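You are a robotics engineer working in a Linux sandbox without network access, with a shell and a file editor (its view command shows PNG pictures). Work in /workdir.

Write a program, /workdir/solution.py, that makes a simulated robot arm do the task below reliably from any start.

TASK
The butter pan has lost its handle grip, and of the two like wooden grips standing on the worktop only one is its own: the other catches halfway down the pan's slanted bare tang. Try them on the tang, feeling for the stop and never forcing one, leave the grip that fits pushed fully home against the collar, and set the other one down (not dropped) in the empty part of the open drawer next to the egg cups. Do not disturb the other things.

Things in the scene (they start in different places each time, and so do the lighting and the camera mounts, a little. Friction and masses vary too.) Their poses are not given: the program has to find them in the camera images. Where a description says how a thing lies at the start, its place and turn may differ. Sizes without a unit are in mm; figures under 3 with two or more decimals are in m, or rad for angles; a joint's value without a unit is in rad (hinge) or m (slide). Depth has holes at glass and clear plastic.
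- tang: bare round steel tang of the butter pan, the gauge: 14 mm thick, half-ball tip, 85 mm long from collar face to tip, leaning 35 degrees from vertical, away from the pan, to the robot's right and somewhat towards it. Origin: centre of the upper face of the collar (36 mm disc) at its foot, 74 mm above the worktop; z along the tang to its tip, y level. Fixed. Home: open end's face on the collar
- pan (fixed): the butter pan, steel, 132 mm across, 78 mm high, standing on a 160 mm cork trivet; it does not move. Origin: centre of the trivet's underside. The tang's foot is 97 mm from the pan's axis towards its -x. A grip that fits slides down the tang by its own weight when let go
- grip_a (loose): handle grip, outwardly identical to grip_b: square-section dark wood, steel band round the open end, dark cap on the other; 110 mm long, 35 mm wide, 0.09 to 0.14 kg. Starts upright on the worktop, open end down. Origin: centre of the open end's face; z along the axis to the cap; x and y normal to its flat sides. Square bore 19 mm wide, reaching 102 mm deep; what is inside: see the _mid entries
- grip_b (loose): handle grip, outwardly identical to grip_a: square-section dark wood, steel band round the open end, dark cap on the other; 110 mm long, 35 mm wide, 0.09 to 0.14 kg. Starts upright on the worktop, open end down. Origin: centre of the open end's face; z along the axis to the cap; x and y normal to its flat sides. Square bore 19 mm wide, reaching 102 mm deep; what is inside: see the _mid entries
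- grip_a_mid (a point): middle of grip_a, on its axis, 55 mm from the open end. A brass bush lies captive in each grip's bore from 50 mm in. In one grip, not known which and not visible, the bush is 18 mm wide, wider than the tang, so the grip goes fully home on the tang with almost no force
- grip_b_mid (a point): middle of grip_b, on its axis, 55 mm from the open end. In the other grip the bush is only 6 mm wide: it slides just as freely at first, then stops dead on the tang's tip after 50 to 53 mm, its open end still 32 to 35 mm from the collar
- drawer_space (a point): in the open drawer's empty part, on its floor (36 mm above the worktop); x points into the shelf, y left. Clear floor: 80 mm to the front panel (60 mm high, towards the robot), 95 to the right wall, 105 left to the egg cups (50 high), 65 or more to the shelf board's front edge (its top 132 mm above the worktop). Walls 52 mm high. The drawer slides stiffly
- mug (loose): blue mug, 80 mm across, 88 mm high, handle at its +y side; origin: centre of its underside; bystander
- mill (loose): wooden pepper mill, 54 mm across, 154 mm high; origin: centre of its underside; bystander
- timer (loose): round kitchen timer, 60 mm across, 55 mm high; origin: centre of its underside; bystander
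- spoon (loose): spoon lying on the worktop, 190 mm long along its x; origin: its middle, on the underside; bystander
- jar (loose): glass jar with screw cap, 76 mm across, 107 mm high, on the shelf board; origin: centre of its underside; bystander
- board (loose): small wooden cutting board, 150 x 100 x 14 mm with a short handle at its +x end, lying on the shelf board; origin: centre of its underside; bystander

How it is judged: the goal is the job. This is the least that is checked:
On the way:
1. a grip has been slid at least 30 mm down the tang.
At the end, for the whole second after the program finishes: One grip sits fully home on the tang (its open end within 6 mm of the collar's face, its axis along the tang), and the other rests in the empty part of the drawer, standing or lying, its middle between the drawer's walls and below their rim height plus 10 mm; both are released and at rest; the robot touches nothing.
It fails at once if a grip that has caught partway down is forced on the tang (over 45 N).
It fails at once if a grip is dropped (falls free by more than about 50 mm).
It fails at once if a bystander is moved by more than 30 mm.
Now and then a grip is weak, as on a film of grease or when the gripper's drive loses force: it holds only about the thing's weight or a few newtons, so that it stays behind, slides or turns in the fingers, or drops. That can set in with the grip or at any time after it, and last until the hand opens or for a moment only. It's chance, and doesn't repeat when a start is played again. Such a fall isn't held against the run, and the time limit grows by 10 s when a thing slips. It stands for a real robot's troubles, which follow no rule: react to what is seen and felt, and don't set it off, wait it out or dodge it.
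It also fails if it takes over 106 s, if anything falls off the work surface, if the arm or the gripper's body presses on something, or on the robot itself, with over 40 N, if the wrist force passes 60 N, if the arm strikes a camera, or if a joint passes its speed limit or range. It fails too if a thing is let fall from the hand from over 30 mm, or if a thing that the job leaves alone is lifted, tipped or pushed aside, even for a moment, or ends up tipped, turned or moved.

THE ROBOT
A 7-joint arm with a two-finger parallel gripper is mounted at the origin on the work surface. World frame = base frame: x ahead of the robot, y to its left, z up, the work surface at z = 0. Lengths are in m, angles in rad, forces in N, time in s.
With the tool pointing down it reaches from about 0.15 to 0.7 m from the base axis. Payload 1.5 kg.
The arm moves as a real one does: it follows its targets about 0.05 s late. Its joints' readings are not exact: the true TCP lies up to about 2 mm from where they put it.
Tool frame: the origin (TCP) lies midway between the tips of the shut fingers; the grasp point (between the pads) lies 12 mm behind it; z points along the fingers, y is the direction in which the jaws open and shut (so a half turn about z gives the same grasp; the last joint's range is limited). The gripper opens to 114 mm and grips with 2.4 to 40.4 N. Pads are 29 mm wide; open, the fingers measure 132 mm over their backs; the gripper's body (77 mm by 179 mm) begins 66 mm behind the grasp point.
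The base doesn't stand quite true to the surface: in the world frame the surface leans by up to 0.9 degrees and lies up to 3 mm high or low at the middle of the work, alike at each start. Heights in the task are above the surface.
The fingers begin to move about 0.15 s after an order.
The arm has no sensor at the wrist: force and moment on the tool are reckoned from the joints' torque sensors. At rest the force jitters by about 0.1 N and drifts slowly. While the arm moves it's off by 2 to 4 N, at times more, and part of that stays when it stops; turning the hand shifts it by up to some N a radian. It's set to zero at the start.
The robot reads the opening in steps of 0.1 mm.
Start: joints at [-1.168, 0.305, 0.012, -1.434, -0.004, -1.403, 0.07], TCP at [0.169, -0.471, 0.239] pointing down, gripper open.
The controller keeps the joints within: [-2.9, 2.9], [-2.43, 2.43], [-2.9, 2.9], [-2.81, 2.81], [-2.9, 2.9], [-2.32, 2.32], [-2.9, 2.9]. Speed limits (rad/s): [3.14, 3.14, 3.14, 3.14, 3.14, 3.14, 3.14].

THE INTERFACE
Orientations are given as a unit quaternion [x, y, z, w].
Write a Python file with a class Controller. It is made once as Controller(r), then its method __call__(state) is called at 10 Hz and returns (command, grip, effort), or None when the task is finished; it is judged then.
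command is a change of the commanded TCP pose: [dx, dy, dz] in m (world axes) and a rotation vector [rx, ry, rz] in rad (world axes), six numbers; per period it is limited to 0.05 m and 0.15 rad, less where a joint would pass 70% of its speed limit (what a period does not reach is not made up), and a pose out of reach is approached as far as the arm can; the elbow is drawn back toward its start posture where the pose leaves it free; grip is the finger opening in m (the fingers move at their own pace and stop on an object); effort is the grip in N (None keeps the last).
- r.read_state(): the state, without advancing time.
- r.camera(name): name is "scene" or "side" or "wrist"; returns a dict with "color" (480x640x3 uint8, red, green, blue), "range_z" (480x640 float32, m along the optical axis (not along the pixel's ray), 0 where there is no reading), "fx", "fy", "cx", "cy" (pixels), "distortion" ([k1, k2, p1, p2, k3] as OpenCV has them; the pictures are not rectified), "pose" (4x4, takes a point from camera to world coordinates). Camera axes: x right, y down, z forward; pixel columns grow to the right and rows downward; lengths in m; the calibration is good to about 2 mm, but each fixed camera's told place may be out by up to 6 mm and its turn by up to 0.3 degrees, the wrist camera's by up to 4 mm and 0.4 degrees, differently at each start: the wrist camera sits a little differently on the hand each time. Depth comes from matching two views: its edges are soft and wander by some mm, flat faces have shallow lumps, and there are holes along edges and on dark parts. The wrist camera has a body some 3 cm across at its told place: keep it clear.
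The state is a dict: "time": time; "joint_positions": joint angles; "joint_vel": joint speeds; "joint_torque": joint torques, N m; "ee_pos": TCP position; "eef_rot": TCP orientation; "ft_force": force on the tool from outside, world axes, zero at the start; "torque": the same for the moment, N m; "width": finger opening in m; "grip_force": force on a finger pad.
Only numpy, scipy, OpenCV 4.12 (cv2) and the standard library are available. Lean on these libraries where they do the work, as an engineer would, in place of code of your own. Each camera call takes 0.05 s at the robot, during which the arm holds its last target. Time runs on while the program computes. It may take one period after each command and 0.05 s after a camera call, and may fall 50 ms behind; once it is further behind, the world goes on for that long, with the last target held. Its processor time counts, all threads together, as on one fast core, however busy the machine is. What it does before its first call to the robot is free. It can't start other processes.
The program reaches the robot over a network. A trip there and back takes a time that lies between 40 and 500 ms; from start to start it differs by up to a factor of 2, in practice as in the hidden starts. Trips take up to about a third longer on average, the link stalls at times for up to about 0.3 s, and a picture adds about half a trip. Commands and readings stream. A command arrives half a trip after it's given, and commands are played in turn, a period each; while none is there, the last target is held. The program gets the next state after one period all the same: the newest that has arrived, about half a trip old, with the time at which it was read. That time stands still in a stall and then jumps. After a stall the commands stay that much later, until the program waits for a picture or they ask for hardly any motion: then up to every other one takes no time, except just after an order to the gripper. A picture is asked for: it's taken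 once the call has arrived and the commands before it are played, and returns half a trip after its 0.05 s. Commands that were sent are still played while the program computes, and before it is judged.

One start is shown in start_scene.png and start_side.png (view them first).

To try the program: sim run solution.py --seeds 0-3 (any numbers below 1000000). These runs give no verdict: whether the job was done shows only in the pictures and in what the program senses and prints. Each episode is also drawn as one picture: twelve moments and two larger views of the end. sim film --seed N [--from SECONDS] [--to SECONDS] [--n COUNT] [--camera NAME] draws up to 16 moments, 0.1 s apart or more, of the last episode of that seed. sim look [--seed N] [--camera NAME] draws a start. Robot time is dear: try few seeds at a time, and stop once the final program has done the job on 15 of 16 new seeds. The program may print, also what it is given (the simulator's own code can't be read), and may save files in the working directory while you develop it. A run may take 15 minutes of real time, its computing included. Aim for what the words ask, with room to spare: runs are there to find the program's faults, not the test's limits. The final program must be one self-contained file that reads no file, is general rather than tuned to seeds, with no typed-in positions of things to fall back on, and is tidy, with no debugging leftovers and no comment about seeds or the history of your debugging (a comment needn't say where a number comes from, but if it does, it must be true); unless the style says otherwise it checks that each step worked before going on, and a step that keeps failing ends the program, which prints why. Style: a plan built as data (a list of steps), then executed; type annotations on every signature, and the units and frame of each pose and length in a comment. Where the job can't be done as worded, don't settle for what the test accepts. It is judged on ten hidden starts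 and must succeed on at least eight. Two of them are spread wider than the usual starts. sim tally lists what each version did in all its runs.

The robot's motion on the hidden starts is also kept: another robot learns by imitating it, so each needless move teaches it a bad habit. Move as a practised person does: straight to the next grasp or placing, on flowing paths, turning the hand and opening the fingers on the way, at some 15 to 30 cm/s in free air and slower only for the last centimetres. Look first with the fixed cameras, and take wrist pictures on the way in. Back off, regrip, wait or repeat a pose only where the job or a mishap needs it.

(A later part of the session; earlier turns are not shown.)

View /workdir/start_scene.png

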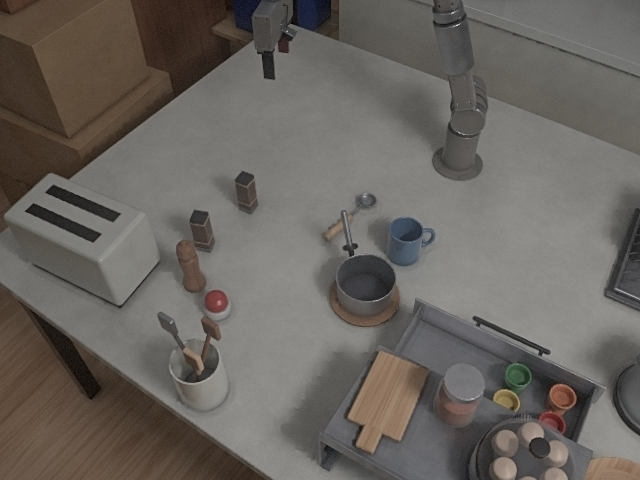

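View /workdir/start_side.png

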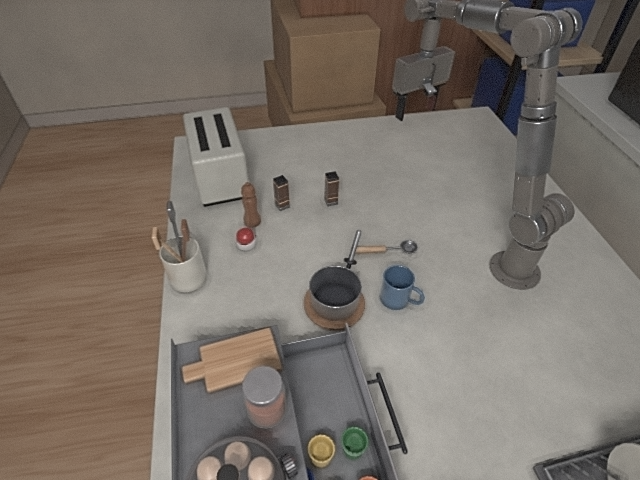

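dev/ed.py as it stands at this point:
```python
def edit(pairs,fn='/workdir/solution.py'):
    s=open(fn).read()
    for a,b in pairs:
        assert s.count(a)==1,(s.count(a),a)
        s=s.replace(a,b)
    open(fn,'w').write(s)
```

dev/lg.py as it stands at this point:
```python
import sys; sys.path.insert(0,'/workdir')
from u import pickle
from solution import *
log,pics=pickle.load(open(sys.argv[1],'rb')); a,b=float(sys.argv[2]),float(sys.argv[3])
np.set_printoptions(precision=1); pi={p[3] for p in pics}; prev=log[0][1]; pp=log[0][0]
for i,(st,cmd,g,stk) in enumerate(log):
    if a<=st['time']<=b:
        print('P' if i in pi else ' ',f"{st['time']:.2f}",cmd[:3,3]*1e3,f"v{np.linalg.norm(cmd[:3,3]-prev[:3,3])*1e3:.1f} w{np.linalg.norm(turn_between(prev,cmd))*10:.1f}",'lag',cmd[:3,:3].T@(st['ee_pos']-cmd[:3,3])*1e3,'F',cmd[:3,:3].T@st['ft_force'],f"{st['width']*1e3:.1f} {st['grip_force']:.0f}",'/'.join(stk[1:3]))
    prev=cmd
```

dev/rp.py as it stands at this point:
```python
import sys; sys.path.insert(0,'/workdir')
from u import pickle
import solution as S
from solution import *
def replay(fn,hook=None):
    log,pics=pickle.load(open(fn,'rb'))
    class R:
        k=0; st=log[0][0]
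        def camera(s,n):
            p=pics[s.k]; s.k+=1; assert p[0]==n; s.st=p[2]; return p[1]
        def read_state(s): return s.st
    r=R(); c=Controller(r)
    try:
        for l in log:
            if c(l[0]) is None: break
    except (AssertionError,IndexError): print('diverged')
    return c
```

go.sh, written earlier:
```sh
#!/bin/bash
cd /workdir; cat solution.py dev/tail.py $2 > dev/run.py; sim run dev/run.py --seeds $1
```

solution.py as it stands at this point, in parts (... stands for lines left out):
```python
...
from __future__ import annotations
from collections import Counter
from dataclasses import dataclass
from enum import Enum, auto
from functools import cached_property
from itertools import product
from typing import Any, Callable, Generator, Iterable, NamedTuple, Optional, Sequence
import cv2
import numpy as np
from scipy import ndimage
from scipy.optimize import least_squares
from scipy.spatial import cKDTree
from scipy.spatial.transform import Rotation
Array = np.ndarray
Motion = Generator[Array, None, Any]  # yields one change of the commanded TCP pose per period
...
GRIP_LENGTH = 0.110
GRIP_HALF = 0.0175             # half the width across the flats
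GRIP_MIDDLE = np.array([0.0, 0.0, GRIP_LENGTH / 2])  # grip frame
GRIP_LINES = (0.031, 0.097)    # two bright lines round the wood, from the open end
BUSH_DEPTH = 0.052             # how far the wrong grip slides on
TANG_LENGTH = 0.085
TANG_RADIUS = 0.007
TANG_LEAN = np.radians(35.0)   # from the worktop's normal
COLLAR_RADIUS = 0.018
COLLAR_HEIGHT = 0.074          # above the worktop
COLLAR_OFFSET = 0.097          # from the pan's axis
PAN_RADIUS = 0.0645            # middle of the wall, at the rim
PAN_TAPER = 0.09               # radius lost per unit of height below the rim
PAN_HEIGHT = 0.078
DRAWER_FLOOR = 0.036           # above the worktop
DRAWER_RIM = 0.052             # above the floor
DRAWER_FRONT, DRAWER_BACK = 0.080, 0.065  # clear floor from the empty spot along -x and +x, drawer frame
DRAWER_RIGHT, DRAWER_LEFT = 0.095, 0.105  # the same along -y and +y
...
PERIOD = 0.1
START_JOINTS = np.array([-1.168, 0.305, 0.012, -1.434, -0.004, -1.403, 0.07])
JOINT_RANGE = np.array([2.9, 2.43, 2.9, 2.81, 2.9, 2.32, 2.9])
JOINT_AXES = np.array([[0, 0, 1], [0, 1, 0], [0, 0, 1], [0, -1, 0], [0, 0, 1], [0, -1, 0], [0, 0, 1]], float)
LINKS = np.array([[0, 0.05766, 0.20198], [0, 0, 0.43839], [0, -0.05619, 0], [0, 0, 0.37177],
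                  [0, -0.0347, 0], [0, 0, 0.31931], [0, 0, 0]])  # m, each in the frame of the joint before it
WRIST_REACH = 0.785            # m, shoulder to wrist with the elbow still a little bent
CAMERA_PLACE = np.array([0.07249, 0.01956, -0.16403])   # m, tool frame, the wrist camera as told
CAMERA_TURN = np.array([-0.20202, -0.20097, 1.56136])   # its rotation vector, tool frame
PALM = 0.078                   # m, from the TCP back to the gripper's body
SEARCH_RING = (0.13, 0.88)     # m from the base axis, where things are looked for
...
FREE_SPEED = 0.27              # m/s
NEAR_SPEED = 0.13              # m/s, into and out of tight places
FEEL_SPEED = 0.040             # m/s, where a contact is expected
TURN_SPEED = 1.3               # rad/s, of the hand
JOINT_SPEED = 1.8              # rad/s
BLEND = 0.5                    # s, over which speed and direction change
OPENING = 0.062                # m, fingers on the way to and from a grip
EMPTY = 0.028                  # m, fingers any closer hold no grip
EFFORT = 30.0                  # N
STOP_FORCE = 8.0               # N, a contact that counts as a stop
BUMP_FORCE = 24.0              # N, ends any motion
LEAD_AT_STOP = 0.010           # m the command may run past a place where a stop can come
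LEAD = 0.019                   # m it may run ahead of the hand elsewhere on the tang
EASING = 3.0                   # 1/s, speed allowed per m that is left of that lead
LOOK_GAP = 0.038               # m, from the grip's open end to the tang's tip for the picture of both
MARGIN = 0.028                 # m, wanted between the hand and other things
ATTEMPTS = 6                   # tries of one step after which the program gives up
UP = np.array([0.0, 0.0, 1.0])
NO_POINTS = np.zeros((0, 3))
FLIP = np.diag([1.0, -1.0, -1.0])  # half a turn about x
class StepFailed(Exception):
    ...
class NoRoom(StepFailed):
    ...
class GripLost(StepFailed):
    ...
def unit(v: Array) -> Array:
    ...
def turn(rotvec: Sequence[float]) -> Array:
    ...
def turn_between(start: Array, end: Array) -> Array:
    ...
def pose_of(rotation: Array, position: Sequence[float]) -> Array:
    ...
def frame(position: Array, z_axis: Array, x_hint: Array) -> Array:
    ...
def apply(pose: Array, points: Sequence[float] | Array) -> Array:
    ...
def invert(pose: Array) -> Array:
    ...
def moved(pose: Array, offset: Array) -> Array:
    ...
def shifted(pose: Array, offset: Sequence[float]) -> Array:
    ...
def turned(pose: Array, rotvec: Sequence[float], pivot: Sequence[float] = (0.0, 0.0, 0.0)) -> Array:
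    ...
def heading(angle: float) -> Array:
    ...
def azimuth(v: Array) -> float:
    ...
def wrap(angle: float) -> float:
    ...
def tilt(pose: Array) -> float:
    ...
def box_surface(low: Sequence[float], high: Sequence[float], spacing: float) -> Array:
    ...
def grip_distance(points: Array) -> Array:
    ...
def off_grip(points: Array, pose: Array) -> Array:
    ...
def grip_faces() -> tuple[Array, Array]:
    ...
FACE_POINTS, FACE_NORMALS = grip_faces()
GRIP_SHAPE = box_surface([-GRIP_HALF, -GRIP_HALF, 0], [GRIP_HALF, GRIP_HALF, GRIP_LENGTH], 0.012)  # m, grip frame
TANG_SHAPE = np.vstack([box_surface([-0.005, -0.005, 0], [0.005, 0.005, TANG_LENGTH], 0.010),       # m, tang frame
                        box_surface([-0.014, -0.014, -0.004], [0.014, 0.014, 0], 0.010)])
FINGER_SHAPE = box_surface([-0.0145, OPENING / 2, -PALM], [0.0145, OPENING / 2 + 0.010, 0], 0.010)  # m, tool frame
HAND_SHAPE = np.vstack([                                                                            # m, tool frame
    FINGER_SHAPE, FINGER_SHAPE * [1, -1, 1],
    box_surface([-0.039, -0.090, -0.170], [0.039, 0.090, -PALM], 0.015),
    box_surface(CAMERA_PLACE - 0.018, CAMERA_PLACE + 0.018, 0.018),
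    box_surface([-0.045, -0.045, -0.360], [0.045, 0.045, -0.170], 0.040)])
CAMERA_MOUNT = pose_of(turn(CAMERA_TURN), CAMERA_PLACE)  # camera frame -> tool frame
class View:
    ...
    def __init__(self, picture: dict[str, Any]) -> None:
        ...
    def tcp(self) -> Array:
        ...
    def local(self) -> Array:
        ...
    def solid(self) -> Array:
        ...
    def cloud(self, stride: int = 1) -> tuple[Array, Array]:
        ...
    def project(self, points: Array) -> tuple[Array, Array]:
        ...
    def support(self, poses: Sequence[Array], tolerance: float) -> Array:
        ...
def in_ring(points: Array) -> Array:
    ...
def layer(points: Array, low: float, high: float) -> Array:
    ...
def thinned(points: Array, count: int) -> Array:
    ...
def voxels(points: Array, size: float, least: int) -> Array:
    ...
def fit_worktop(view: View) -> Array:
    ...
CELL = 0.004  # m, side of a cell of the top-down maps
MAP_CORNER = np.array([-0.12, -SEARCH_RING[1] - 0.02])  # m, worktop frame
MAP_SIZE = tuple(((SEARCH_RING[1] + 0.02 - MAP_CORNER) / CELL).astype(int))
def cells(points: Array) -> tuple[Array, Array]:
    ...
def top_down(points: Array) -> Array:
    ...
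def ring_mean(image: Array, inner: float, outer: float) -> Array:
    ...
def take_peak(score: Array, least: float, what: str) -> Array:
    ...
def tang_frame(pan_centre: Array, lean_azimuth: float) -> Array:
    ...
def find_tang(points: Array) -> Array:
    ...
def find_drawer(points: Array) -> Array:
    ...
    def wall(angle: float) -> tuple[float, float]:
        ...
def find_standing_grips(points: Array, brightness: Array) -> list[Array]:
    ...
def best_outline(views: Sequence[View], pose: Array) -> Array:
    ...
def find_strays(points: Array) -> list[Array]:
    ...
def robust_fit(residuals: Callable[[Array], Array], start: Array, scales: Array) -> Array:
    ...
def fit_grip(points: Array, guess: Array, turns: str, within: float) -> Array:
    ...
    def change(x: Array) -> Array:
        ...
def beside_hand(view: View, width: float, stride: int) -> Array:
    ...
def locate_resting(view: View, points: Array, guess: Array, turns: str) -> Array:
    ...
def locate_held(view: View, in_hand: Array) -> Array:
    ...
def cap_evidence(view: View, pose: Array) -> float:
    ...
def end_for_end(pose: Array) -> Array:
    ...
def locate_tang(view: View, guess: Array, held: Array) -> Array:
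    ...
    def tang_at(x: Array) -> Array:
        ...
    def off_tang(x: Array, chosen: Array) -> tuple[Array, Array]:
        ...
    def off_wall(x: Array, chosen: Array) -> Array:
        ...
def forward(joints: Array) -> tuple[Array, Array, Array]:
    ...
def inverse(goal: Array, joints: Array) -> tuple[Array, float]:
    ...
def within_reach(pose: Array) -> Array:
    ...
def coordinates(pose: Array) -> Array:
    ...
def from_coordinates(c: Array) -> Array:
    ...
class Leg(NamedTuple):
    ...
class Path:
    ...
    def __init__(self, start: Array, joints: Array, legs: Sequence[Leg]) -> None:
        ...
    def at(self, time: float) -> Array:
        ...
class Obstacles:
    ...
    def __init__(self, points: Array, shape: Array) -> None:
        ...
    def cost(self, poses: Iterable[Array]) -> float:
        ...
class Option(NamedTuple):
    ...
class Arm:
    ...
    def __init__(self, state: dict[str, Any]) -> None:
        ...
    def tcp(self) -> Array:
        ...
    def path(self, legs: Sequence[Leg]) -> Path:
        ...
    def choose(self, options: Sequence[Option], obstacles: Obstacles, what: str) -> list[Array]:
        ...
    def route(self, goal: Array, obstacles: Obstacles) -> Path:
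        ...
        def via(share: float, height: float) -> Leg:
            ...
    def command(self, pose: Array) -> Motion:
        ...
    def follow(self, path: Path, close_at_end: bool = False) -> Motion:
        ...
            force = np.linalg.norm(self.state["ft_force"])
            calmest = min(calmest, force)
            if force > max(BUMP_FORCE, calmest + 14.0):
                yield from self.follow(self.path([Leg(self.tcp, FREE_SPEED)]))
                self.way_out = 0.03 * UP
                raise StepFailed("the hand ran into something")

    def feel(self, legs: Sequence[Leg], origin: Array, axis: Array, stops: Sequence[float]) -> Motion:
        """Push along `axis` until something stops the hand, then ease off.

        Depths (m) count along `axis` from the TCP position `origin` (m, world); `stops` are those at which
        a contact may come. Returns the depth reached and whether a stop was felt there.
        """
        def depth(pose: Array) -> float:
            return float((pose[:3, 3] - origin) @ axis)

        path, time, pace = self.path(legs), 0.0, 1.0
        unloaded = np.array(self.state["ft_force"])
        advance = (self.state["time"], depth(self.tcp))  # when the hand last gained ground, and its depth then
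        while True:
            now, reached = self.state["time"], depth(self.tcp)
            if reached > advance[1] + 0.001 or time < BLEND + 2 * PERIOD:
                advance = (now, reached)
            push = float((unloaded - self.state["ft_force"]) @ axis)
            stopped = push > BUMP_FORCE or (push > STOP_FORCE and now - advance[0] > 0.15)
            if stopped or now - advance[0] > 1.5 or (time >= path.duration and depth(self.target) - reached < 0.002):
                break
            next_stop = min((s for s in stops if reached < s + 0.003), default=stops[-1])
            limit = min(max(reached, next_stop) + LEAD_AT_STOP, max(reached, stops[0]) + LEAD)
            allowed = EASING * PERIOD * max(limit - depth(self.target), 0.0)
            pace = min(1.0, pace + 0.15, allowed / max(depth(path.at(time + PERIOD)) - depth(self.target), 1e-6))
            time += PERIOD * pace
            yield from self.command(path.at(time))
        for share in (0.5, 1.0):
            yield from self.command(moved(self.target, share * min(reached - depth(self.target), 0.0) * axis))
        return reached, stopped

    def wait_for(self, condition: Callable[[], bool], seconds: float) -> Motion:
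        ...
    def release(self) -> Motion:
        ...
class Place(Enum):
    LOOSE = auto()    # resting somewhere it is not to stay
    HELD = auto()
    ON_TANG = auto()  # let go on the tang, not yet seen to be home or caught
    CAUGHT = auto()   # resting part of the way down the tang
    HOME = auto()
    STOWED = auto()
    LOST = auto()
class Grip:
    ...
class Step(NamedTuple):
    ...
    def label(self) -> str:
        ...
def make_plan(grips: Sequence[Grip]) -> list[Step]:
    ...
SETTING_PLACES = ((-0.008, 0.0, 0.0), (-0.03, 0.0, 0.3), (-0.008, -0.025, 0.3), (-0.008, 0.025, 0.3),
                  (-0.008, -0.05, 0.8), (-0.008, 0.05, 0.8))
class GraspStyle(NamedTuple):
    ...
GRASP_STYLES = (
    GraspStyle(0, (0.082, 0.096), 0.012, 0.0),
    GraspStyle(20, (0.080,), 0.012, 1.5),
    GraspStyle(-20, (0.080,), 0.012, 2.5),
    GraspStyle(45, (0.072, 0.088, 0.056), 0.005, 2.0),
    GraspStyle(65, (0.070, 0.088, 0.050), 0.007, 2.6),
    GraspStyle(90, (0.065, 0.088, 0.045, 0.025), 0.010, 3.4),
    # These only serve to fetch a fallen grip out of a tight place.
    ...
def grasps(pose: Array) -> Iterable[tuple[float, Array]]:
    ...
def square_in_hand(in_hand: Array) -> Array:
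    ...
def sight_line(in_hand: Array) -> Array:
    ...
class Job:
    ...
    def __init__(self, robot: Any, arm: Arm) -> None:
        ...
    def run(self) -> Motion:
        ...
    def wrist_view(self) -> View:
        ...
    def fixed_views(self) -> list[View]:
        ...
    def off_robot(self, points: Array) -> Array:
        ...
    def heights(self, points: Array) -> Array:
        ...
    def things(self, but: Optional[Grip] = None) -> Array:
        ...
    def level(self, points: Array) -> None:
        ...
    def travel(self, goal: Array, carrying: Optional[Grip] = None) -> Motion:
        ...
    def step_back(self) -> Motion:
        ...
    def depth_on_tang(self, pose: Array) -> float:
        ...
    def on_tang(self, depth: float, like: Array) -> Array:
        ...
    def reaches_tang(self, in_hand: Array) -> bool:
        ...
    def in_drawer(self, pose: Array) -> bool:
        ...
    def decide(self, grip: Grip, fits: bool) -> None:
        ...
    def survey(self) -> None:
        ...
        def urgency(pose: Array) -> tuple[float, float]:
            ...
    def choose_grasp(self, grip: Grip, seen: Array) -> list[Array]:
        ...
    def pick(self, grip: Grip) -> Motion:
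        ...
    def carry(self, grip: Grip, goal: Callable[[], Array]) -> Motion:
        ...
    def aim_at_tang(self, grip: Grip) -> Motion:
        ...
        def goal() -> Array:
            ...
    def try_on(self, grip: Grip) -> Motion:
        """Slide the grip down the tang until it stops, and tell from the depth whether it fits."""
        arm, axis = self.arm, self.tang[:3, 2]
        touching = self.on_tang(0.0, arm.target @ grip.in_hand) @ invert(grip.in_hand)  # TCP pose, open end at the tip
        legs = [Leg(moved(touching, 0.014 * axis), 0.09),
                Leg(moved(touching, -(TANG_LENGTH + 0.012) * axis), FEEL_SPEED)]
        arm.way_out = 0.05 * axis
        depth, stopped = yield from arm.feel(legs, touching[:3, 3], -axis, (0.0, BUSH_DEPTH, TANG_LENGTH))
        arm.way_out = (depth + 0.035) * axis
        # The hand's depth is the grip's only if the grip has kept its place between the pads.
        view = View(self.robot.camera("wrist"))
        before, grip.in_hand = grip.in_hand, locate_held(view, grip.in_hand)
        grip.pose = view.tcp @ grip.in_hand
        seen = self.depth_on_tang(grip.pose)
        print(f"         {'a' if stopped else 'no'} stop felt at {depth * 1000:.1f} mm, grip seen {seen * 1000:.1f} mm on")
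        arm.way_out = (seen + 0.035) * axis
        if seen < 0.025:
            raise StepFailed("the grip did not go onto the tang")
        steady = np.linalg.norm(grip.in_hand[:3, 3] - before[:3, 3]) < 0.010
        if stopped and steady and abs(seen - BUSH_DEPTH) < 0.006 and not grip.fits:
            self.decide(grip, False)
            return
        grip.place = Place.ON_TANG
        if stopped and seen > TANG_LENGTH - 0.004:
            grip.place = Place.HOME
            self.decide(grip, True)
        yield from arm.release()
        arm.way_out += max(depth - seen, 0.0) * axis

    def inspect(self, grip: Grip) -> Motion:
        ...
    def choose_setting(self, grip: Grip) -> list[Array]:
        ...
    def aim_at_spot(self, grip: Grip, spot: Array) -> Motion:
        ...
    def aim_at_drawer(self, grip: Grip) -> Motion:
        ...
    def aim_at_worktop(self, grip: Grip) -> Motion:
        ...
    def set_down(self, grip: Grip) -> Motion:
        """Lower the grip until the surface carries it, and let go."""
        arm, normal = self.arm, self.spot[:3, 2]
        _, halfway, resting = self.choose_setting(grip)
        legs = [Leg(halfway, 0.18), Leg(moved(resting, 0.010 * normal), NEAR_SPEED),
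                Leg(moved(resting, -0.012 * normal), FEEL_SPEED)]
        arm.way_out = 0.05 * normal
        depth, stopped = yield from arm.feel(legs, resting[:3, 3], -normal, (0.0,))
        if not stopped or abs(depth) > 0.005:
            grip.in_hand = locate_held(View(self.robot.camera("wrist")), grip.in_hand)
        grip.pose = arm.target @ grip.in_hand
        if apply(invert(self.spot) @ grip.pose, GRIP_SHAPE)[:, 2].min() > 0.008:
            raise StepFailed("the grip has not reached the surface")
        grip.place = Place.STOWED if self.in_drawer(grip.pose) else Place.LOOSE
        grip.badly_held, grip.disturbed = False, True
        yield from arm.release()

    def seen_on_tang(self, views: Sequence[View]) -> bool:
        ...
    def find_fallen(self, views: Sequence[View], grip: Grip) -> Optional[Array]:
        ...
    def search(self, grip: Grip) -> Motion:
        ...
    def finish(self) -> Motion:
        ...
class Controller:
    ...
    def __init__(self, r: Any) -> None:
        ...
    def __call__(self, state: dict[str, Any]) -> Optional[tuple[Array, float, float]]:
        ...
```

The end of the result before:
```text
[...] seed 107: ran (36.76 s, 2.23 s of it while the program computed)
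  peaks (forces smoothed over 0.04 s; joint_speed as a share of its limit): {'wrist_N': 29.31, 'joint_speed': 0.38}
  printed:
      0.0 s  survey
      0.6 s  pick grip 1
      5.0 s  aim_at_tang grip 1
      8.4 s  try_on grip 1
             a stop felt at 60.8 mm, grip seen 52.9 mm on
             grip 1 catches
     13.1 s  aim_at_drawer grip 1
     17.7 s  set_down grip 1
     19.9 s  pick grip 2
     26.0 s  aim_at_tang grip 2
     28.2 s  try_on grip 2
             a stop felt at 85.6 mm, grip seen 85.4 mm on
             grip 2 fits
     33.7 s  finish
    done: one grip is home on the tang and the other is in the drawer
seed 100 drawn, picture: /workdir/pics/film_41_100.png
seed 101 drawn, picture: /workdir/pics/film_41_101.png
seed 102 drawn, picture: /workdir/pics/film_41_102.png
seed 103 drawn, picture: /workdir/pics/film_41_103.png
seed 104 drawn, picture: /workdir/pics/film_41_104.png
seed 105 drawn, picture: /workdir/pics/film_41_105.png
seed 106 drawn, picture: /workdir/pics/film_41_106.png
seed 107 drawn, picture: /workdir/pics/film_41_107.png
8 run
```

```bash
cd /workdir; cat > dev/e11.py <<'E'
from ed import edit
edit([
("""            next_stop = min((s for s in stops if reached < s + 0.003), default=stops[-1])
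            limit = min(max(reached, next_stop) + LEAD_AT_STOP, max(reached, stops[0]) + LEAD)
""","""            ahead = [first for first, last in stops if reached < last]
            next_stop = ahead[0] if ahead and push < 0.6 * STOP_FORCE else reached
            limit = min(max(reached, next_stop) + LEAD_AT_STOP, max(reached, stops[0][0]) + LEAD)
"""),
("axis: Array, stops: Sequence[float]) -> Motion:","axis: Array, stops: Sequence[tuple[float, float]]) -> Motion:"),
("""`stops` are those at which
        a contact may come.""","""`stops` are the ranges in
        which a contact may come."""),
("""        depth, stopped = yield from arm.feel(legs, touching[:3, 3], -axis, (0.0, BUSH_DEPTH, TANG_LENGTH))
""","""        stops = ((0.0, 0.003), (BUSH_DEPTH, BUSH_DEPTH + 0.006), (TANG_LENGTH, np.inf))  # m: mouth, bush, collar
        depth, stopped = yield from arm.feel(legs, touching[:3, 3], -axis, stops)
"""),
("-normal, (0.0,))","-normal, [(0.0, np.inf)])"),
("""        print(f"         {'a' if stopped else 'no'} stop felt at {depth * 1000:.1f} mm, grip seen {seen * 1000:.1f} mm on")
""","""        felt = "a stop" if stopped else "no stop"
        print(f"         {felt} felt at {depth * 1000:.1f} mm, grip seen {seen * 1000:.1f} mm on")
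"""),
])
E
python3 dev/e11.py; dev/go.sh 107 | tee dev/o.txt; python3 dev/lg.py $(grep -o '/workdir/data/r_.*pkl' dev/o.txt) 8 13.5
```

View /workdir/pics/film_41_107.png

```text
seed 107: ran (36.01 s, 2.12 s of it while the program computed)
  peaks (forces smoothed over 0.04 s; joint_speed as a share of its limit): {'wrist_N': 25.45, 'joint_speed': 0.38}
  printed:
      0.0 s  survey
      0.6 s  pick grip 1
               # locate_resting [ 286.8 -335.1   -5.5] d [-11.2  -1.1  -1.7] rot [ 0.   0.  -2.9] sup 1.00
      5.0 s  aim_at_tang grip 1
               # locate_held [27.9  0.6 63.1] ang 20.3 sup 0.97
               # locate_tang tip [ 648.6 -206.5  140.6] d [-8.   0.9 -1. ] az -102.6 was -102.1
      8.3 s  try_on grip 1
               # locate_held [27.9  0.4 63. ] ang 20.3 sup 0.97
             a stop felt at 53.1 mm, grip seen 52.8 mm on
             grip 1 catches
     11.9 s  aim_at_drawer grip 1
               # locate_held [27.9  0.2 63. ] ang 20.1 sup 0.97
     16.5 s  set_down grip 1
     18.7 s  pick grip 2
               # locate_resting [ 477.5 -426.1   -6.5] d [-4.5 -8.1 -2.5] rot [-0.  -0.   0.9] sup 1.00
     24.8 s  aim_at_tang grip 2
               # locate_held [28.9  0.3 59.9] ang 21.0 sup 0.95
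               # locate_tang tip [ 648.8 -206.6  140.6] d [ 0.3 -0.1  0. ] az -102.5 was -102.6
     27.3 s  try_on grip 2
               # locate_held [28.4  0.1 55.9] ang 21.3 sup 0.91
             a stop felt at 89.4 mm, grip seen 85.5 mm on
             grip 2 fits
     32.7 s  finish
    done: one grip is home on the tang and the other is in the drawer
    /workdir/data/r_418386077.pkl
seed 107 drawn, picture: /workdir/pics/film_42_107.png
1 run
  8.54 [ 647.3 -278.7  220.7] v2.7 w0.0 lag [-4.1  3.6 -0.1] F [1.5 1.  2.4] 34.9 30 try_on/feel
  8.62 [ 646.2 -275.1  218.3] v4.5 w0.0 lag [-7.5  4.2 -2.8] F [2.  0.3 2.4] 34.9 30 try_on/feel
  8.73 [ 644.6 -270.2  215. ] v6.1 w0.0 lag [-11.9   5.8  -6.4] F [ 1.9 -0.   1. ] 34.9 30 try_on/feel
  8.84 [ 643.2 -264.7  211. ] v6.9 w0.0 lag [-16.8   7.4  -9.1] F [2.5 1.2 1.3] 34.9 30 try_on/feel
  8.94 [ 642.  -259.5  206.8] v6.8 w0.0 lag [-19.1   6.1 -10.6] F [2.8 1.9 1.3] 34.9 30 try_on/feel
  9.03 [ 641.4 -255.4  203. ] v5.7 w0.0 lag [-19.4   5.8 -12.6] F [1.2 1.6 1.7] 34.9 30 try_on/feel
  9.13 [ 641.4 -252.2  199.4] v4.8 w0.0 lag [-15.9   5.9 -13.1] F [3.1 1.1 3.4] 34.9 30 try_on/feel
  9.21 [ 641.9 -249.8  196.1] v4.1 w0.0 lag [-13.1   6.3 -13.5] F [1.8 0.6 1.8] 34.9 30 try_on/feel
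  9.33 [ 642.3 -247.8  193.3] v3.5 w0.0 lag [ -8.2   6.2 -11.1] F [2.8 1.8 2.4] 34.9 30 try_on/feel
  9.41 [ 642.6 -246.4  191.3] v2.5 w0.0 lag [ -6.6   6.  -10.3] F [2.3 1.7 2.5] 34.9 30 try_on/feel
  9.53 [ 642.8 -245.4  189.9] v1.7 w0.0 lag [-4.5  5.8 -7.4] F [1.9 0.2 2.4] 34.9 30 try_on/feel
  9.64 [ 643.1 -244.4  188.4] v1.8 w0.0 lag [-3.6  5.7 -4.8] F [2.7 1.6 1.7] 34.9 30 try_on/feel
  9.72 [ 643.4 -243.   186.5] v2.4 w0.0 lag [-4.1  4.2 -5. ] F [2.3 0.9 2.5] 34.9 30 try_on/feel
  9.84 [ 643.8 -241.3  184. ] v3.0 w0.0 lag [-5.4  3.  -6.3] F [3.5 0.2 0.5] 34.9 30 try_on/feel
  9.93 [ 644.2 -239.3  181.1] v3.6 w0.0 lag [-5.6  2.9 -8. ] F [ 2.9 -0.1  2.6] 34.9 30 try_on/feel
  10.01 [ 644.6 -237.4  178.3] v3.4 w0.0 lag [-6.1  2.9 -9.6] F [2.1 0.  1. ] 34.9 30 try_on/feel
  10.13 [ 645.1 -235.4  175.6] v3.4 w0.0 lag [-6.1  3.  -9.6] F [ 2.2 -0.8  0.4] 34.9 30 try_on/feel
  10.22 [ 645.5 -233.6  173. ] v3.2 w0.0 lag [-6.2  3.  -9.9] F [ 1.8 -2.1  0.9] 34.9 30 try_on/feel
  10.33 [ 645.9 -231.7  170.2] v3.4 w0.0 lag [-6.   3.1 -9.5] F [ 3.8 -3.8  0.1] 34.9 30 try_on/feel
  10.42 [ 646.3 -229.8  167.6] v3.2 w0.0 lag [ -6.2   3.1 -10. ] F [ 2.3 -4.   0.3] 34.9 30 try_on/feel
  10.54 [ 646.7 -227.9  164.8] v3.4 w0.0 lag [-6.   3.2 -9.5] F [ 1.2 -5.3  0.6] 34.9 30 try_on/feel
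  10.63 [ 647.2 -226.1  162.2] v3.2 w0.0 lag [ -6.1   3.2 -10. ] F [ 2.1 -4.5  0.1] 34.9 30 try_on/feel
  10.72 [ 647.5 -224.4  159.7] v3.0 w0.0 lag [ -6.3   3.3 -10.4] F [ 0.9 -3.6 -0.3] 34.9 30 try_on/feel
  10.83 [ 647.9 -222.6  157.2] v3.1 w0.0 lag [ -6.2   3.3 -10.2] F [ 2.3 -4.8 -0.4] 34.9 30 try_on/feel
  10.92 [ 648.3 -220.9  154.8] v3.0 w0.0 lag [ -6.3   3.3 -10.6] F [ 0.7 -4.5 -0.3] 34.9 30 try_on/feel
  11.03 [ 648.7 -219.2  152.3] v3.0 w0.0 lag [ -6.2   3.3 -10.5] F [ 1.9 -5.3  2. ] 34.9 30 try_on/feel
  11.13 [ 649.1 -217.5  149.9] v3.0 w0.0 lag [ -6.1   3.4 -10.6] F [ 2.3 -4.   0.9] 34.9 30 try_on/feel
  11.24 [ 649.3 -216.3  148.2] v2.1 w0.0 lag [-5.7  3.4 -9.9] F [ 1.4 -5.2  2.1] 34.9 30 try_on/feel
  11.30 [ 649.5 -215.5  147.1] v1.4 w0.0 lag [-5.7  3.4 -9.9] F [ 0.6 -5.8  1.6] 34.9 30 try_on/feel
  11.43 [ 649.6 -214.9  146.2] v1.0 w0.0 lag [-4.9  3.5 -7.9] F [ 0.9 -5.   0.2] 34.9 30 try_on/feel
  11.54 [ 649.8 -214.4  145.4] v1.0 w0.0 lag [-4.5  3.5 -6.5] F [ 1.5 -4.  -4.2] 34.9 30 try_on/feel
  11.62 [ 649.9 -214.   144.9] v0.7 w0.0 lag [-5.   3.4 -7. ] F [ 1.6 -3.5 -6.6] 34.9 30 try_on/feel
  11.72 [ 649.3 -216.3  148.2] v4.1 w0.0 lag [-3.6  3.4 -3.1] F [ 2.8 -3.3 -9.3] 34.9 30 try_on/feel
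  11.83 [ 648.8 -218.7  151.6] v4.1 w0.0 lag [-2.2  3.3  0.9] F [  2.9  -3.7 -12. ] 34.9 30 try_on/feel
P 11.93 [ 648.6 -219.4  152.6] v1.3 w0.0 lag [-1.7  3.3  2.2] F [  3.4  -3.6 -13.8] 34.9 30 aim_at_drawer/aim_at_spot
  12.73 [ 648.2 -221.6  155.8] v3.9 w0.0 lag [0.7 3.4 5.2] F [ 1.6 -5.2 -1.4] 34.9 30 aim_at_drawer/aim_at_spot
  12.84 [ 647.3 -225.3  161.1] v6.5 w0.0 lag [ 2.9  3.4 11.3] F [ 1.6 -5.2 -1.4] 34.9 30 aim_at_drawer/aim_at_spot
  12.93 [ 646.2 -230.5  168.5] v9.1 w0.0 lag [ 6.1  3.4 19.7] F [ 1.3 -4.7  1.2] 34.9 30 aim_at_drawer/aim_at_spot
  13.04 [ 644.7 -237.1  178. ] v11.7 w0.0 lag [11.1  3.4 29.6] F [ 2.7 -4.6  1.7] 34.9 30 aim_at_drawer/aim_at_spot
  13.13 [ 643.1 -244.5  188.6] v13.0 w0.0 lag [15.2  3.5 38.5] F [ 3.7 -6.5  4.4] 34.9 30 aim_at_drawer/aim_at_spot
  13.23 [ 641.4 -251.8  199.2] v13.1 w0.0 lag [17.6  3.5 44.9] F [ 3.  -6.   4.2] 34.9 30 aim_at_drawer/aim_at_spot
  13.29 [ 640.  -258.1  212.2] v14.5 w0.0 lag [19.1  1.7 54.5] F [ 2.3 -6.5  4. ] 34.9 30 aim_at_drawer/aim_at_spot
  13.43 [ 638.9 -262.5  228.2] v16.6 w0.0 lag [16.6 -2.5 57.7] F [ 2.5 -6.9  4.1] 34.9 30 aim_at_drawer/aim_at_spot
```

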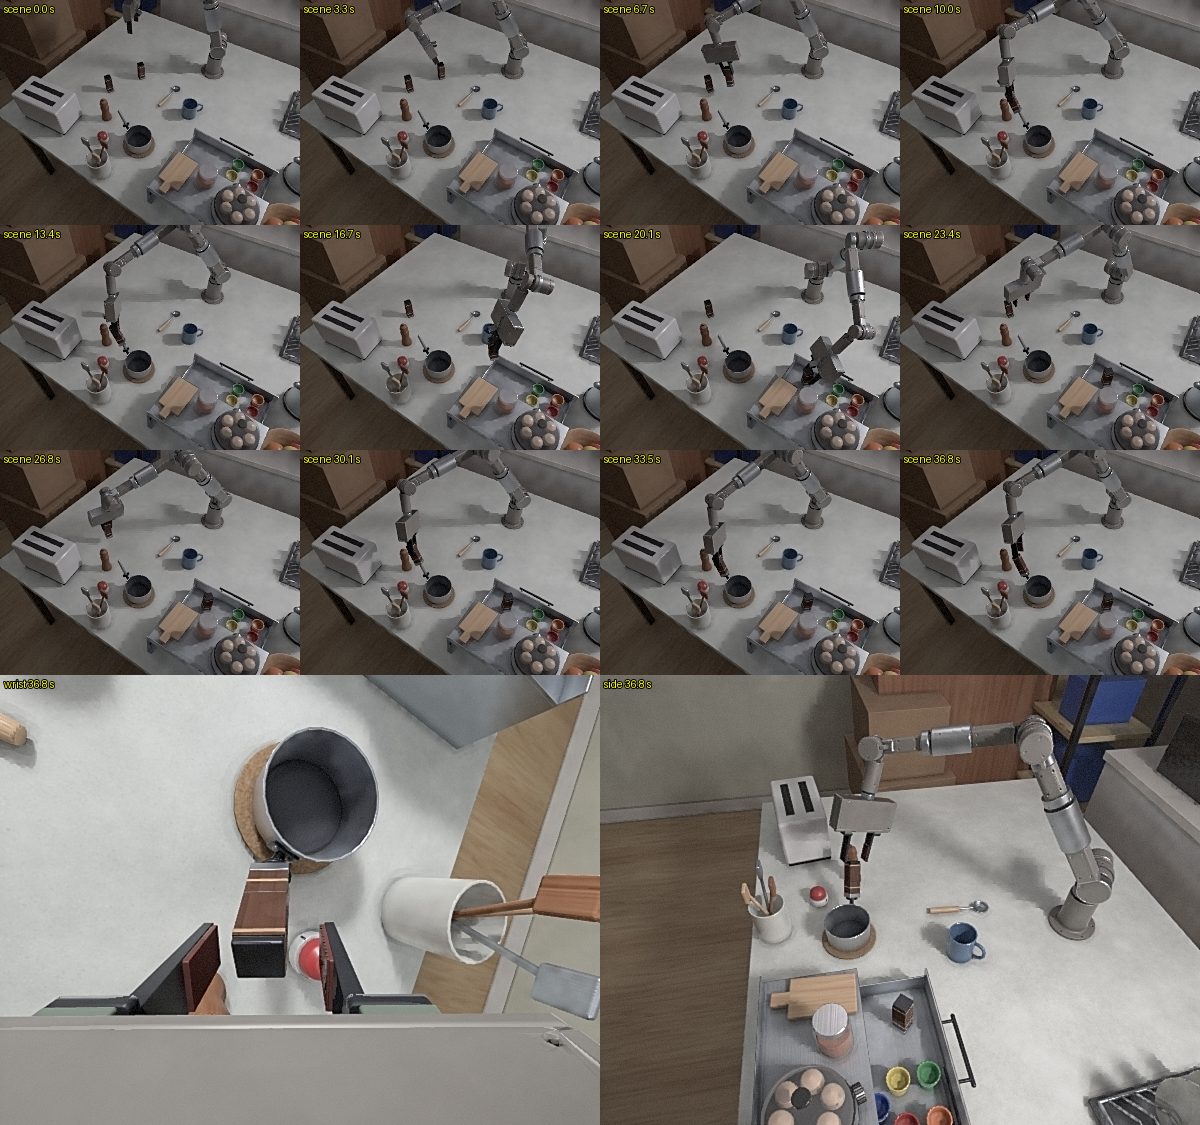

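```bash
cd /workdir; cat > dev/t10.py <<'E'
from rp import *
import glob
np.set_printoptions(precision=1,suppress=True)
for fn in sorted(glob.glob('data/r_*.pkl')):
    log,pics=pickle.load(open(fn,'rb')); print(fn, 'max step', max(np.linalg.norm(turn_between(a[1],b[1])) for a,b in zip(log,log[1:])))
    for n,c,st,i in pics:
        if n=='wrist':
            T=View(c).tcp; t=log[i-1][1]; print('  ',round(st['time'],1),log[i-1][3][1],(T[:3,3]-t[:3,3])*1e3,np.degrees(turn_between(t,T)),'q',st['joint_positions'][[3,5,6]])
E
python3 dev/t10.py;  python3 dev/lg.py data/r_418386077.pkl 3.5 8.6
```

```text
data/r_418386077.pkl max step 0.1335158200849977
   3.1 pick [ 0.6  0.7 -0. ] [-0.  -0.1  0.1] q [-1.4 -1.6 -0.1]
   8.3 aim_at_tang [-5.7 -2.9  0.1] [-0.6  0.7  0.2] q [-1.  -1.4 -2.5]
   12.3 try_on [3.7 0.  0.8] [ 0.1 -0.8 -0.4] q [-1.2 -1.1 -2.6]
   16.5 aim_at_drawer [3.9 7.6 0.6] [ 1.2 -0.6  0.3] q [-1.3 -1.3 -1.6]
   23.0 pick [ 0.6 -5.6  0.1] [-0.2  0.4 -0.3] q [-1.1 -1.3 -1.5]
   27.3 aim_at_tang [ -2.4 -10.9   3.9] [-1.4  0.4 -0.2] q [-0.9 -1.4 -2.4]
   32.0 try_on [ 4.5 -1.7 -0.4] [ 0.1 -0.7 -0.3] q [-1.2 -1.1 -2.4]
data/r_895044921.pkl max step 0.1299791834460396
   3.4 pick [ 3.   2.  -0.1] [ 0.  -0.2  0.4] q [-1.  -1.5 -0.5]
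   7.8 aim_at_tang [-0.7 -2.   0.1] [-0.3  0.  -0.1] q [-1.7 -1.4 -0.6]
   11.8 try_on [-0.2 -3.3 -0.7] [-0.  -0.1 -0.7] q [-1.8 -1.3 -0.6]
   14.9 pick [1.3 4.4 1.9] [ 0.4 -0.3  0.2] q [-1.3 -1.4 -0.7]
   19.9 aim_at_drawer [-0.9  2.2  1.2] [ 0.1 -0.1  0.1] q [-1.2 -1.4  0.3]
data/r_951249773.pkl max step 0.12320508904889678
   3.8 pick [-0.1  2.   0.6] [ 0.  -0.1  0.2] q [-1.4 -1.3 -0.5]
   7.7 aim_at_tang [-2.5 -5.7  1.7] [-0.9  0.1 -0.2] q [-1.3 -1.6 -0.5]
   11.4 try_on [0.6 0.3 0.1] [ 0.7 -0.2 -0.3] q [-1.4 -1.3 -0.5]
   15.7 aim_at_drawer [ 0.5  8.  -0.6] [1.2 0.2 0.1] q [-1.1 -1.5  0.8]
   21.8 pick [ 1.1 -2.5 -0.2] [-0.3  0.  -0.1] q [-1.2 -1.3  0.6]
   25.5 aim_at_tang [-1.1 -6.5 -2.3] [-0.6  0.3 -0.5] q [-1.3 -1.5 -0.1]
   30.6 try_on [1.5 0.7 1. ] [ 0.2 -0.2 -0. ] q [-1.4 -1.2 -0.1]
  3.58 [ 309.5 -346.1  131.7] v13.0 w0.1 lag [  3.9  -3.6 -30.4] F [ 0.8 -3.6 -0.7] 62.0 0 pick/follow
  3.67 [ 303.  -343.8  117.8] v15.5 w0.1 lag [  6.3  -4.2 -44.2] F [ 1.2 -3.6 -1.2] 62.0 0 pick/follow
  3.77 [ 296.7 -341.3  103.2] v16.1 w0.1 lag [  6.4  -4.9 -52.6] F [ 0.4 -2.9 -2.5] 62.0 0 pick/follow
  3.88 [ 291.5 -338.8   89.7] v14.6 w0.0 lag [  5.1  -4.2 -54.7] F [ 0.3 -3.3 -1. ] 62.0 0 pick/follow
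  3.98 [ 288.1 -336.7   79.3] v11.2 w0.0 lag [  3.5  -2.6 -50.9] F [ 1.3 -4.9  0.2] 62.0 0 pick/follow
  4.08 [ 285.8 -335.1   71.7] v8.1 w0.0 lag [  2.   -1.1 -44.7] F [ 2.8 -3.4 -1.9] 62.0 0 pick/follow
  4.19 [ 284.2 -334.    66.5] v5.5 w0.0 lag [  0.8   0.3 -32.2] F [ 1.6 -1.9 -0.5] 62.0 0 pick/follow
  4.28 [ 283.4 -333.5   63.7] v2.9 w0.0 lag [  0.1   0.7 -24.1] F [ 1.8 -3.3 -0.5] 62.0 0 pick/follow
  4.37 [ 283.2 -333.4   63.2] v0.5 w0.0 lag [  0.    0.6 -15.1] F [ 2.1 -1.9  0.1] 62.0 0 pick/follow
  4.48 [ 283.2 -333.4   63.2] v0.0 w0.0 lag [ 0.1  0.4 -6.7] F [ 2.3 -3.6 -0.1] 62.0 0 pick/wait_for
  4.58 [ 283.2 -333.4   63.2] v0.0 w0.0 lag [ 0.   0.2 -2.5] F [ 1.3 -3.9  0.3] 62.0 0 pick/wait_for
  4.69 [ 283.2 -333.4   63.2] v0.0 w0.0 lag [-0.   0.1 -0.4] F [ 0.8 -2.8 -1. ] 59.6 0 pick/wait_for
  4.79 [ 283.2 -333.4   63.2] v0.0 w0.0 lag [-0.   0.1 -0.1] F [ 0.3 -3.1 -0.4] 49.8 0 pick/wait_for
  4.88 [ 283.2 -333.4   63.2] v0.0 w0.0 lag [-0.3 -0.   0. ] F [ 0.4 -2.7 -0.2] 39.6 0 pick/wait_for
  4.97 [ 283.2 -333.4   64.5] v1.3 w0.0 lag [ 0.1 -0.   1.4] F [ 0.7 -3.6 -0.6] 34.9 30 aim_at_tang/carry
  5.15 [ 283.2 -333.4   68.4] v3.9 w0.0 lag [ 1.  -0.   5.2] F [ 1.1 -4.  -2.3] 34.9 30 aim_at_tang/carry
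  5.20 [ 284.1 -333.3   74.6] v6.2 w0.1 lag [ 2.5  0.6 11.2] F [ 1.1 -4.2 -2.4] 34.9 30 aim_at_tang/carry
  5.34 [ 288.2 -332.6   82. ] v8.5 w0.3 lag [ 1.9  3.5 19.2] F [ 1.4 -3.3  0.5] 34.9 30 aim_at_tang/carry
  5.45 [ 295.7 -331.5   90.7] v11.5 w0.6 lag [-2.4  8.3 27.9] F [ 1.6 -3.4  1.1] 34.9 30 aim_at_tang/carry
  5.55 [ 306.7 -329.9   99.2] v14.0 w0.9 lag [-11.   14.5  35.2] F [ 3.4 -2.2  2.5] 34.9 30 aim_at_tang/carry
  5.65 [ 321.1 -327.8  106.3] v16.2 w1.1 lag [-24.4  20.   36.6] F [ 2.9 -2.4  0.9] 34.9 30 aim_at_tang/carry
  5.74 [ 338.2 -325.3  112.4] v18.3 w1.3 lag [-39.6  21.3  35.5] F [ 3.1 -1.6  2.4] 34.9 30 aim_at_tang/carry
  5.85 [ 355.4 -322.7  118.4] v18.4 w1.3 lag [-51.   17.3  31.6] F [ 2.7 -3.1  2.1] 34.9 30 aim_at_tang/carry
  5.92 [ 372.6 -320.2  124.4] v18.4 w1.3 lag [-63.6  11.7  31.6] F [ 2.8 -1.3  2. ] 34.9 30 aim_at_tang/carry
  6.06 [ 389.8 -317.7  130.4] v18.4 w1.3 lag [-61.7   2.4  26.2] F [ 2.8 -2.5  1.2] 34.9 30 aim_at_tang/carry
  6.16 [ 407.  -315.1  136.4] v18.4 w1.3 lag [-61.9  -5.9  24.5] F [ 3.4 -0.9  1.9] 34.9 30 aim_at_tang/carry
  6.24 [ 424.2 -312.6  142.4] v18.4 w1.3 lag [-63.4 -15.1  23.4] F [ 2.5 -0.2  1. ] 34.9 30 aim_at_tang/carry
  6.34 [ 441.5 -310.1  148.5] v18.4 w1.3 lag [-61.5 -23.6  20.4] F [ 2.5 -1.3  2.3] 34.9 30 aim_at_tang/carry
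  6.43 [ 458.7 -307.5  154.5] v18.4 w1.3 lag [-60.4 -32.5  17.4] F [ 4.9 -1.   2.4] 34.9 30 aim_at_tang/carry
  6.56 [ 475.9 -305.   160.5] v18.4 w1.3 lag [-54.7 -37.8  13.2] F [ 5.2 -0.6  2.3] 34.9 30 aim_at_tang/carry
  6.62 [ 493.1 -302.4  166.5] v18.4 w1.3 lag [-55.8 -50.2  12.8] F [4.  1.  1.4] 34.9 30 aim_at_tang/carry
  6.72 [ 510.3 -299.9  172.5] v18.4 w1.3 lag [-48.5 -57.3  10.6] F [3.5 0.8 0.7] 34.9 30 aim_at_tang/carry
  6.85 [ 527.5 -297.4  178.5] v18.4 w1.3 lag [-38.3 -59.8   7.8] F [ 3.6 -0.8  1.9] 34.9 30 aim_at_tang/carry
  6.94 [ 544.7 -294.8  184.5] v18.4 w1.3 lag [-32.6 -66.4   5.6] F [1.8 1.4 2.3] 34.9 30 aim_at_tang/carry
  7.06 [ 562.  -292.3  190.5] v18.4 w1.3 lag [-23.1 -67.4   3.2] F [5.  0.8 1.6] 34.9 30 aim_at_tang/carry
  7.14 [ 579.2 -289.8  196.5] v18.4 w1.3 lag [-14.6 -72.9   1.5] F [3.7 0.5 2. ] 34.9 30 aim_at_tang/carry
  7.26 [ 596.4 -287.2  202.5] v18.4 w1.3 lag [ -5.1 -71.4  -0.7] F [2.6 0.3 1.5] 34.9 30 aim_at_tang/carry
  7.34 [ 613.6 -284.7  208.5] v18.4 w1.3 lag [  4.4 -74.7  -2.8] F [2.5 1.2 2.2] 34.9 30 aim_at_tang/carry
  7.46 [ 628.5 -282.5  213.7] v16.0 w1.2 lag [ 12.5 -70.5  -5. ] F [1.5 1.7 1.8] 34.9 30 aim_at_tang/carry
  7.55 [ 640.  -280.8  217.7] v12.3 w0.9 lag [ 16.8 -64.8  -6.2] F [2.5 0.3 0.6] 34.9 30 aim_at_tang/carry
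  7.66 [ 648.1 -279.6  220.6] v8.6 w0.6 lag [ 16.5 -53.2  -6.4] F [2.3 2.5 2.9] 34.9 30 aim_at_tang/carry
  7.75 [ 652.7 -278.9  222.2] v4.9 w0.4 lag [ 14.  -42.2  -6. ] F [2.7 2.1 2.3] 34.9 30 aim_at_tang/carry
  7.86 [ 653.9 -278.7  222.6] v1.3 w0.1 lag [  8.6 -28.5  -5. ] F [1.6 1.8 1.4] 34.9 30 aim_at_tang/carry
P 7.96 [ 648.  -280.9  222.2] v6.3 w0.2 lag [  2.9 -12.9  -1.7] F [2.9 1.  2.1] 34.9 30 try_on/feel
  8.54 [ 647.3 -278.7  220.7] v2.7 w0.0 lag [-4.1  3.6 -0.1] F [1.5 1.  2.4] 34.9 30 try_on/feel
```

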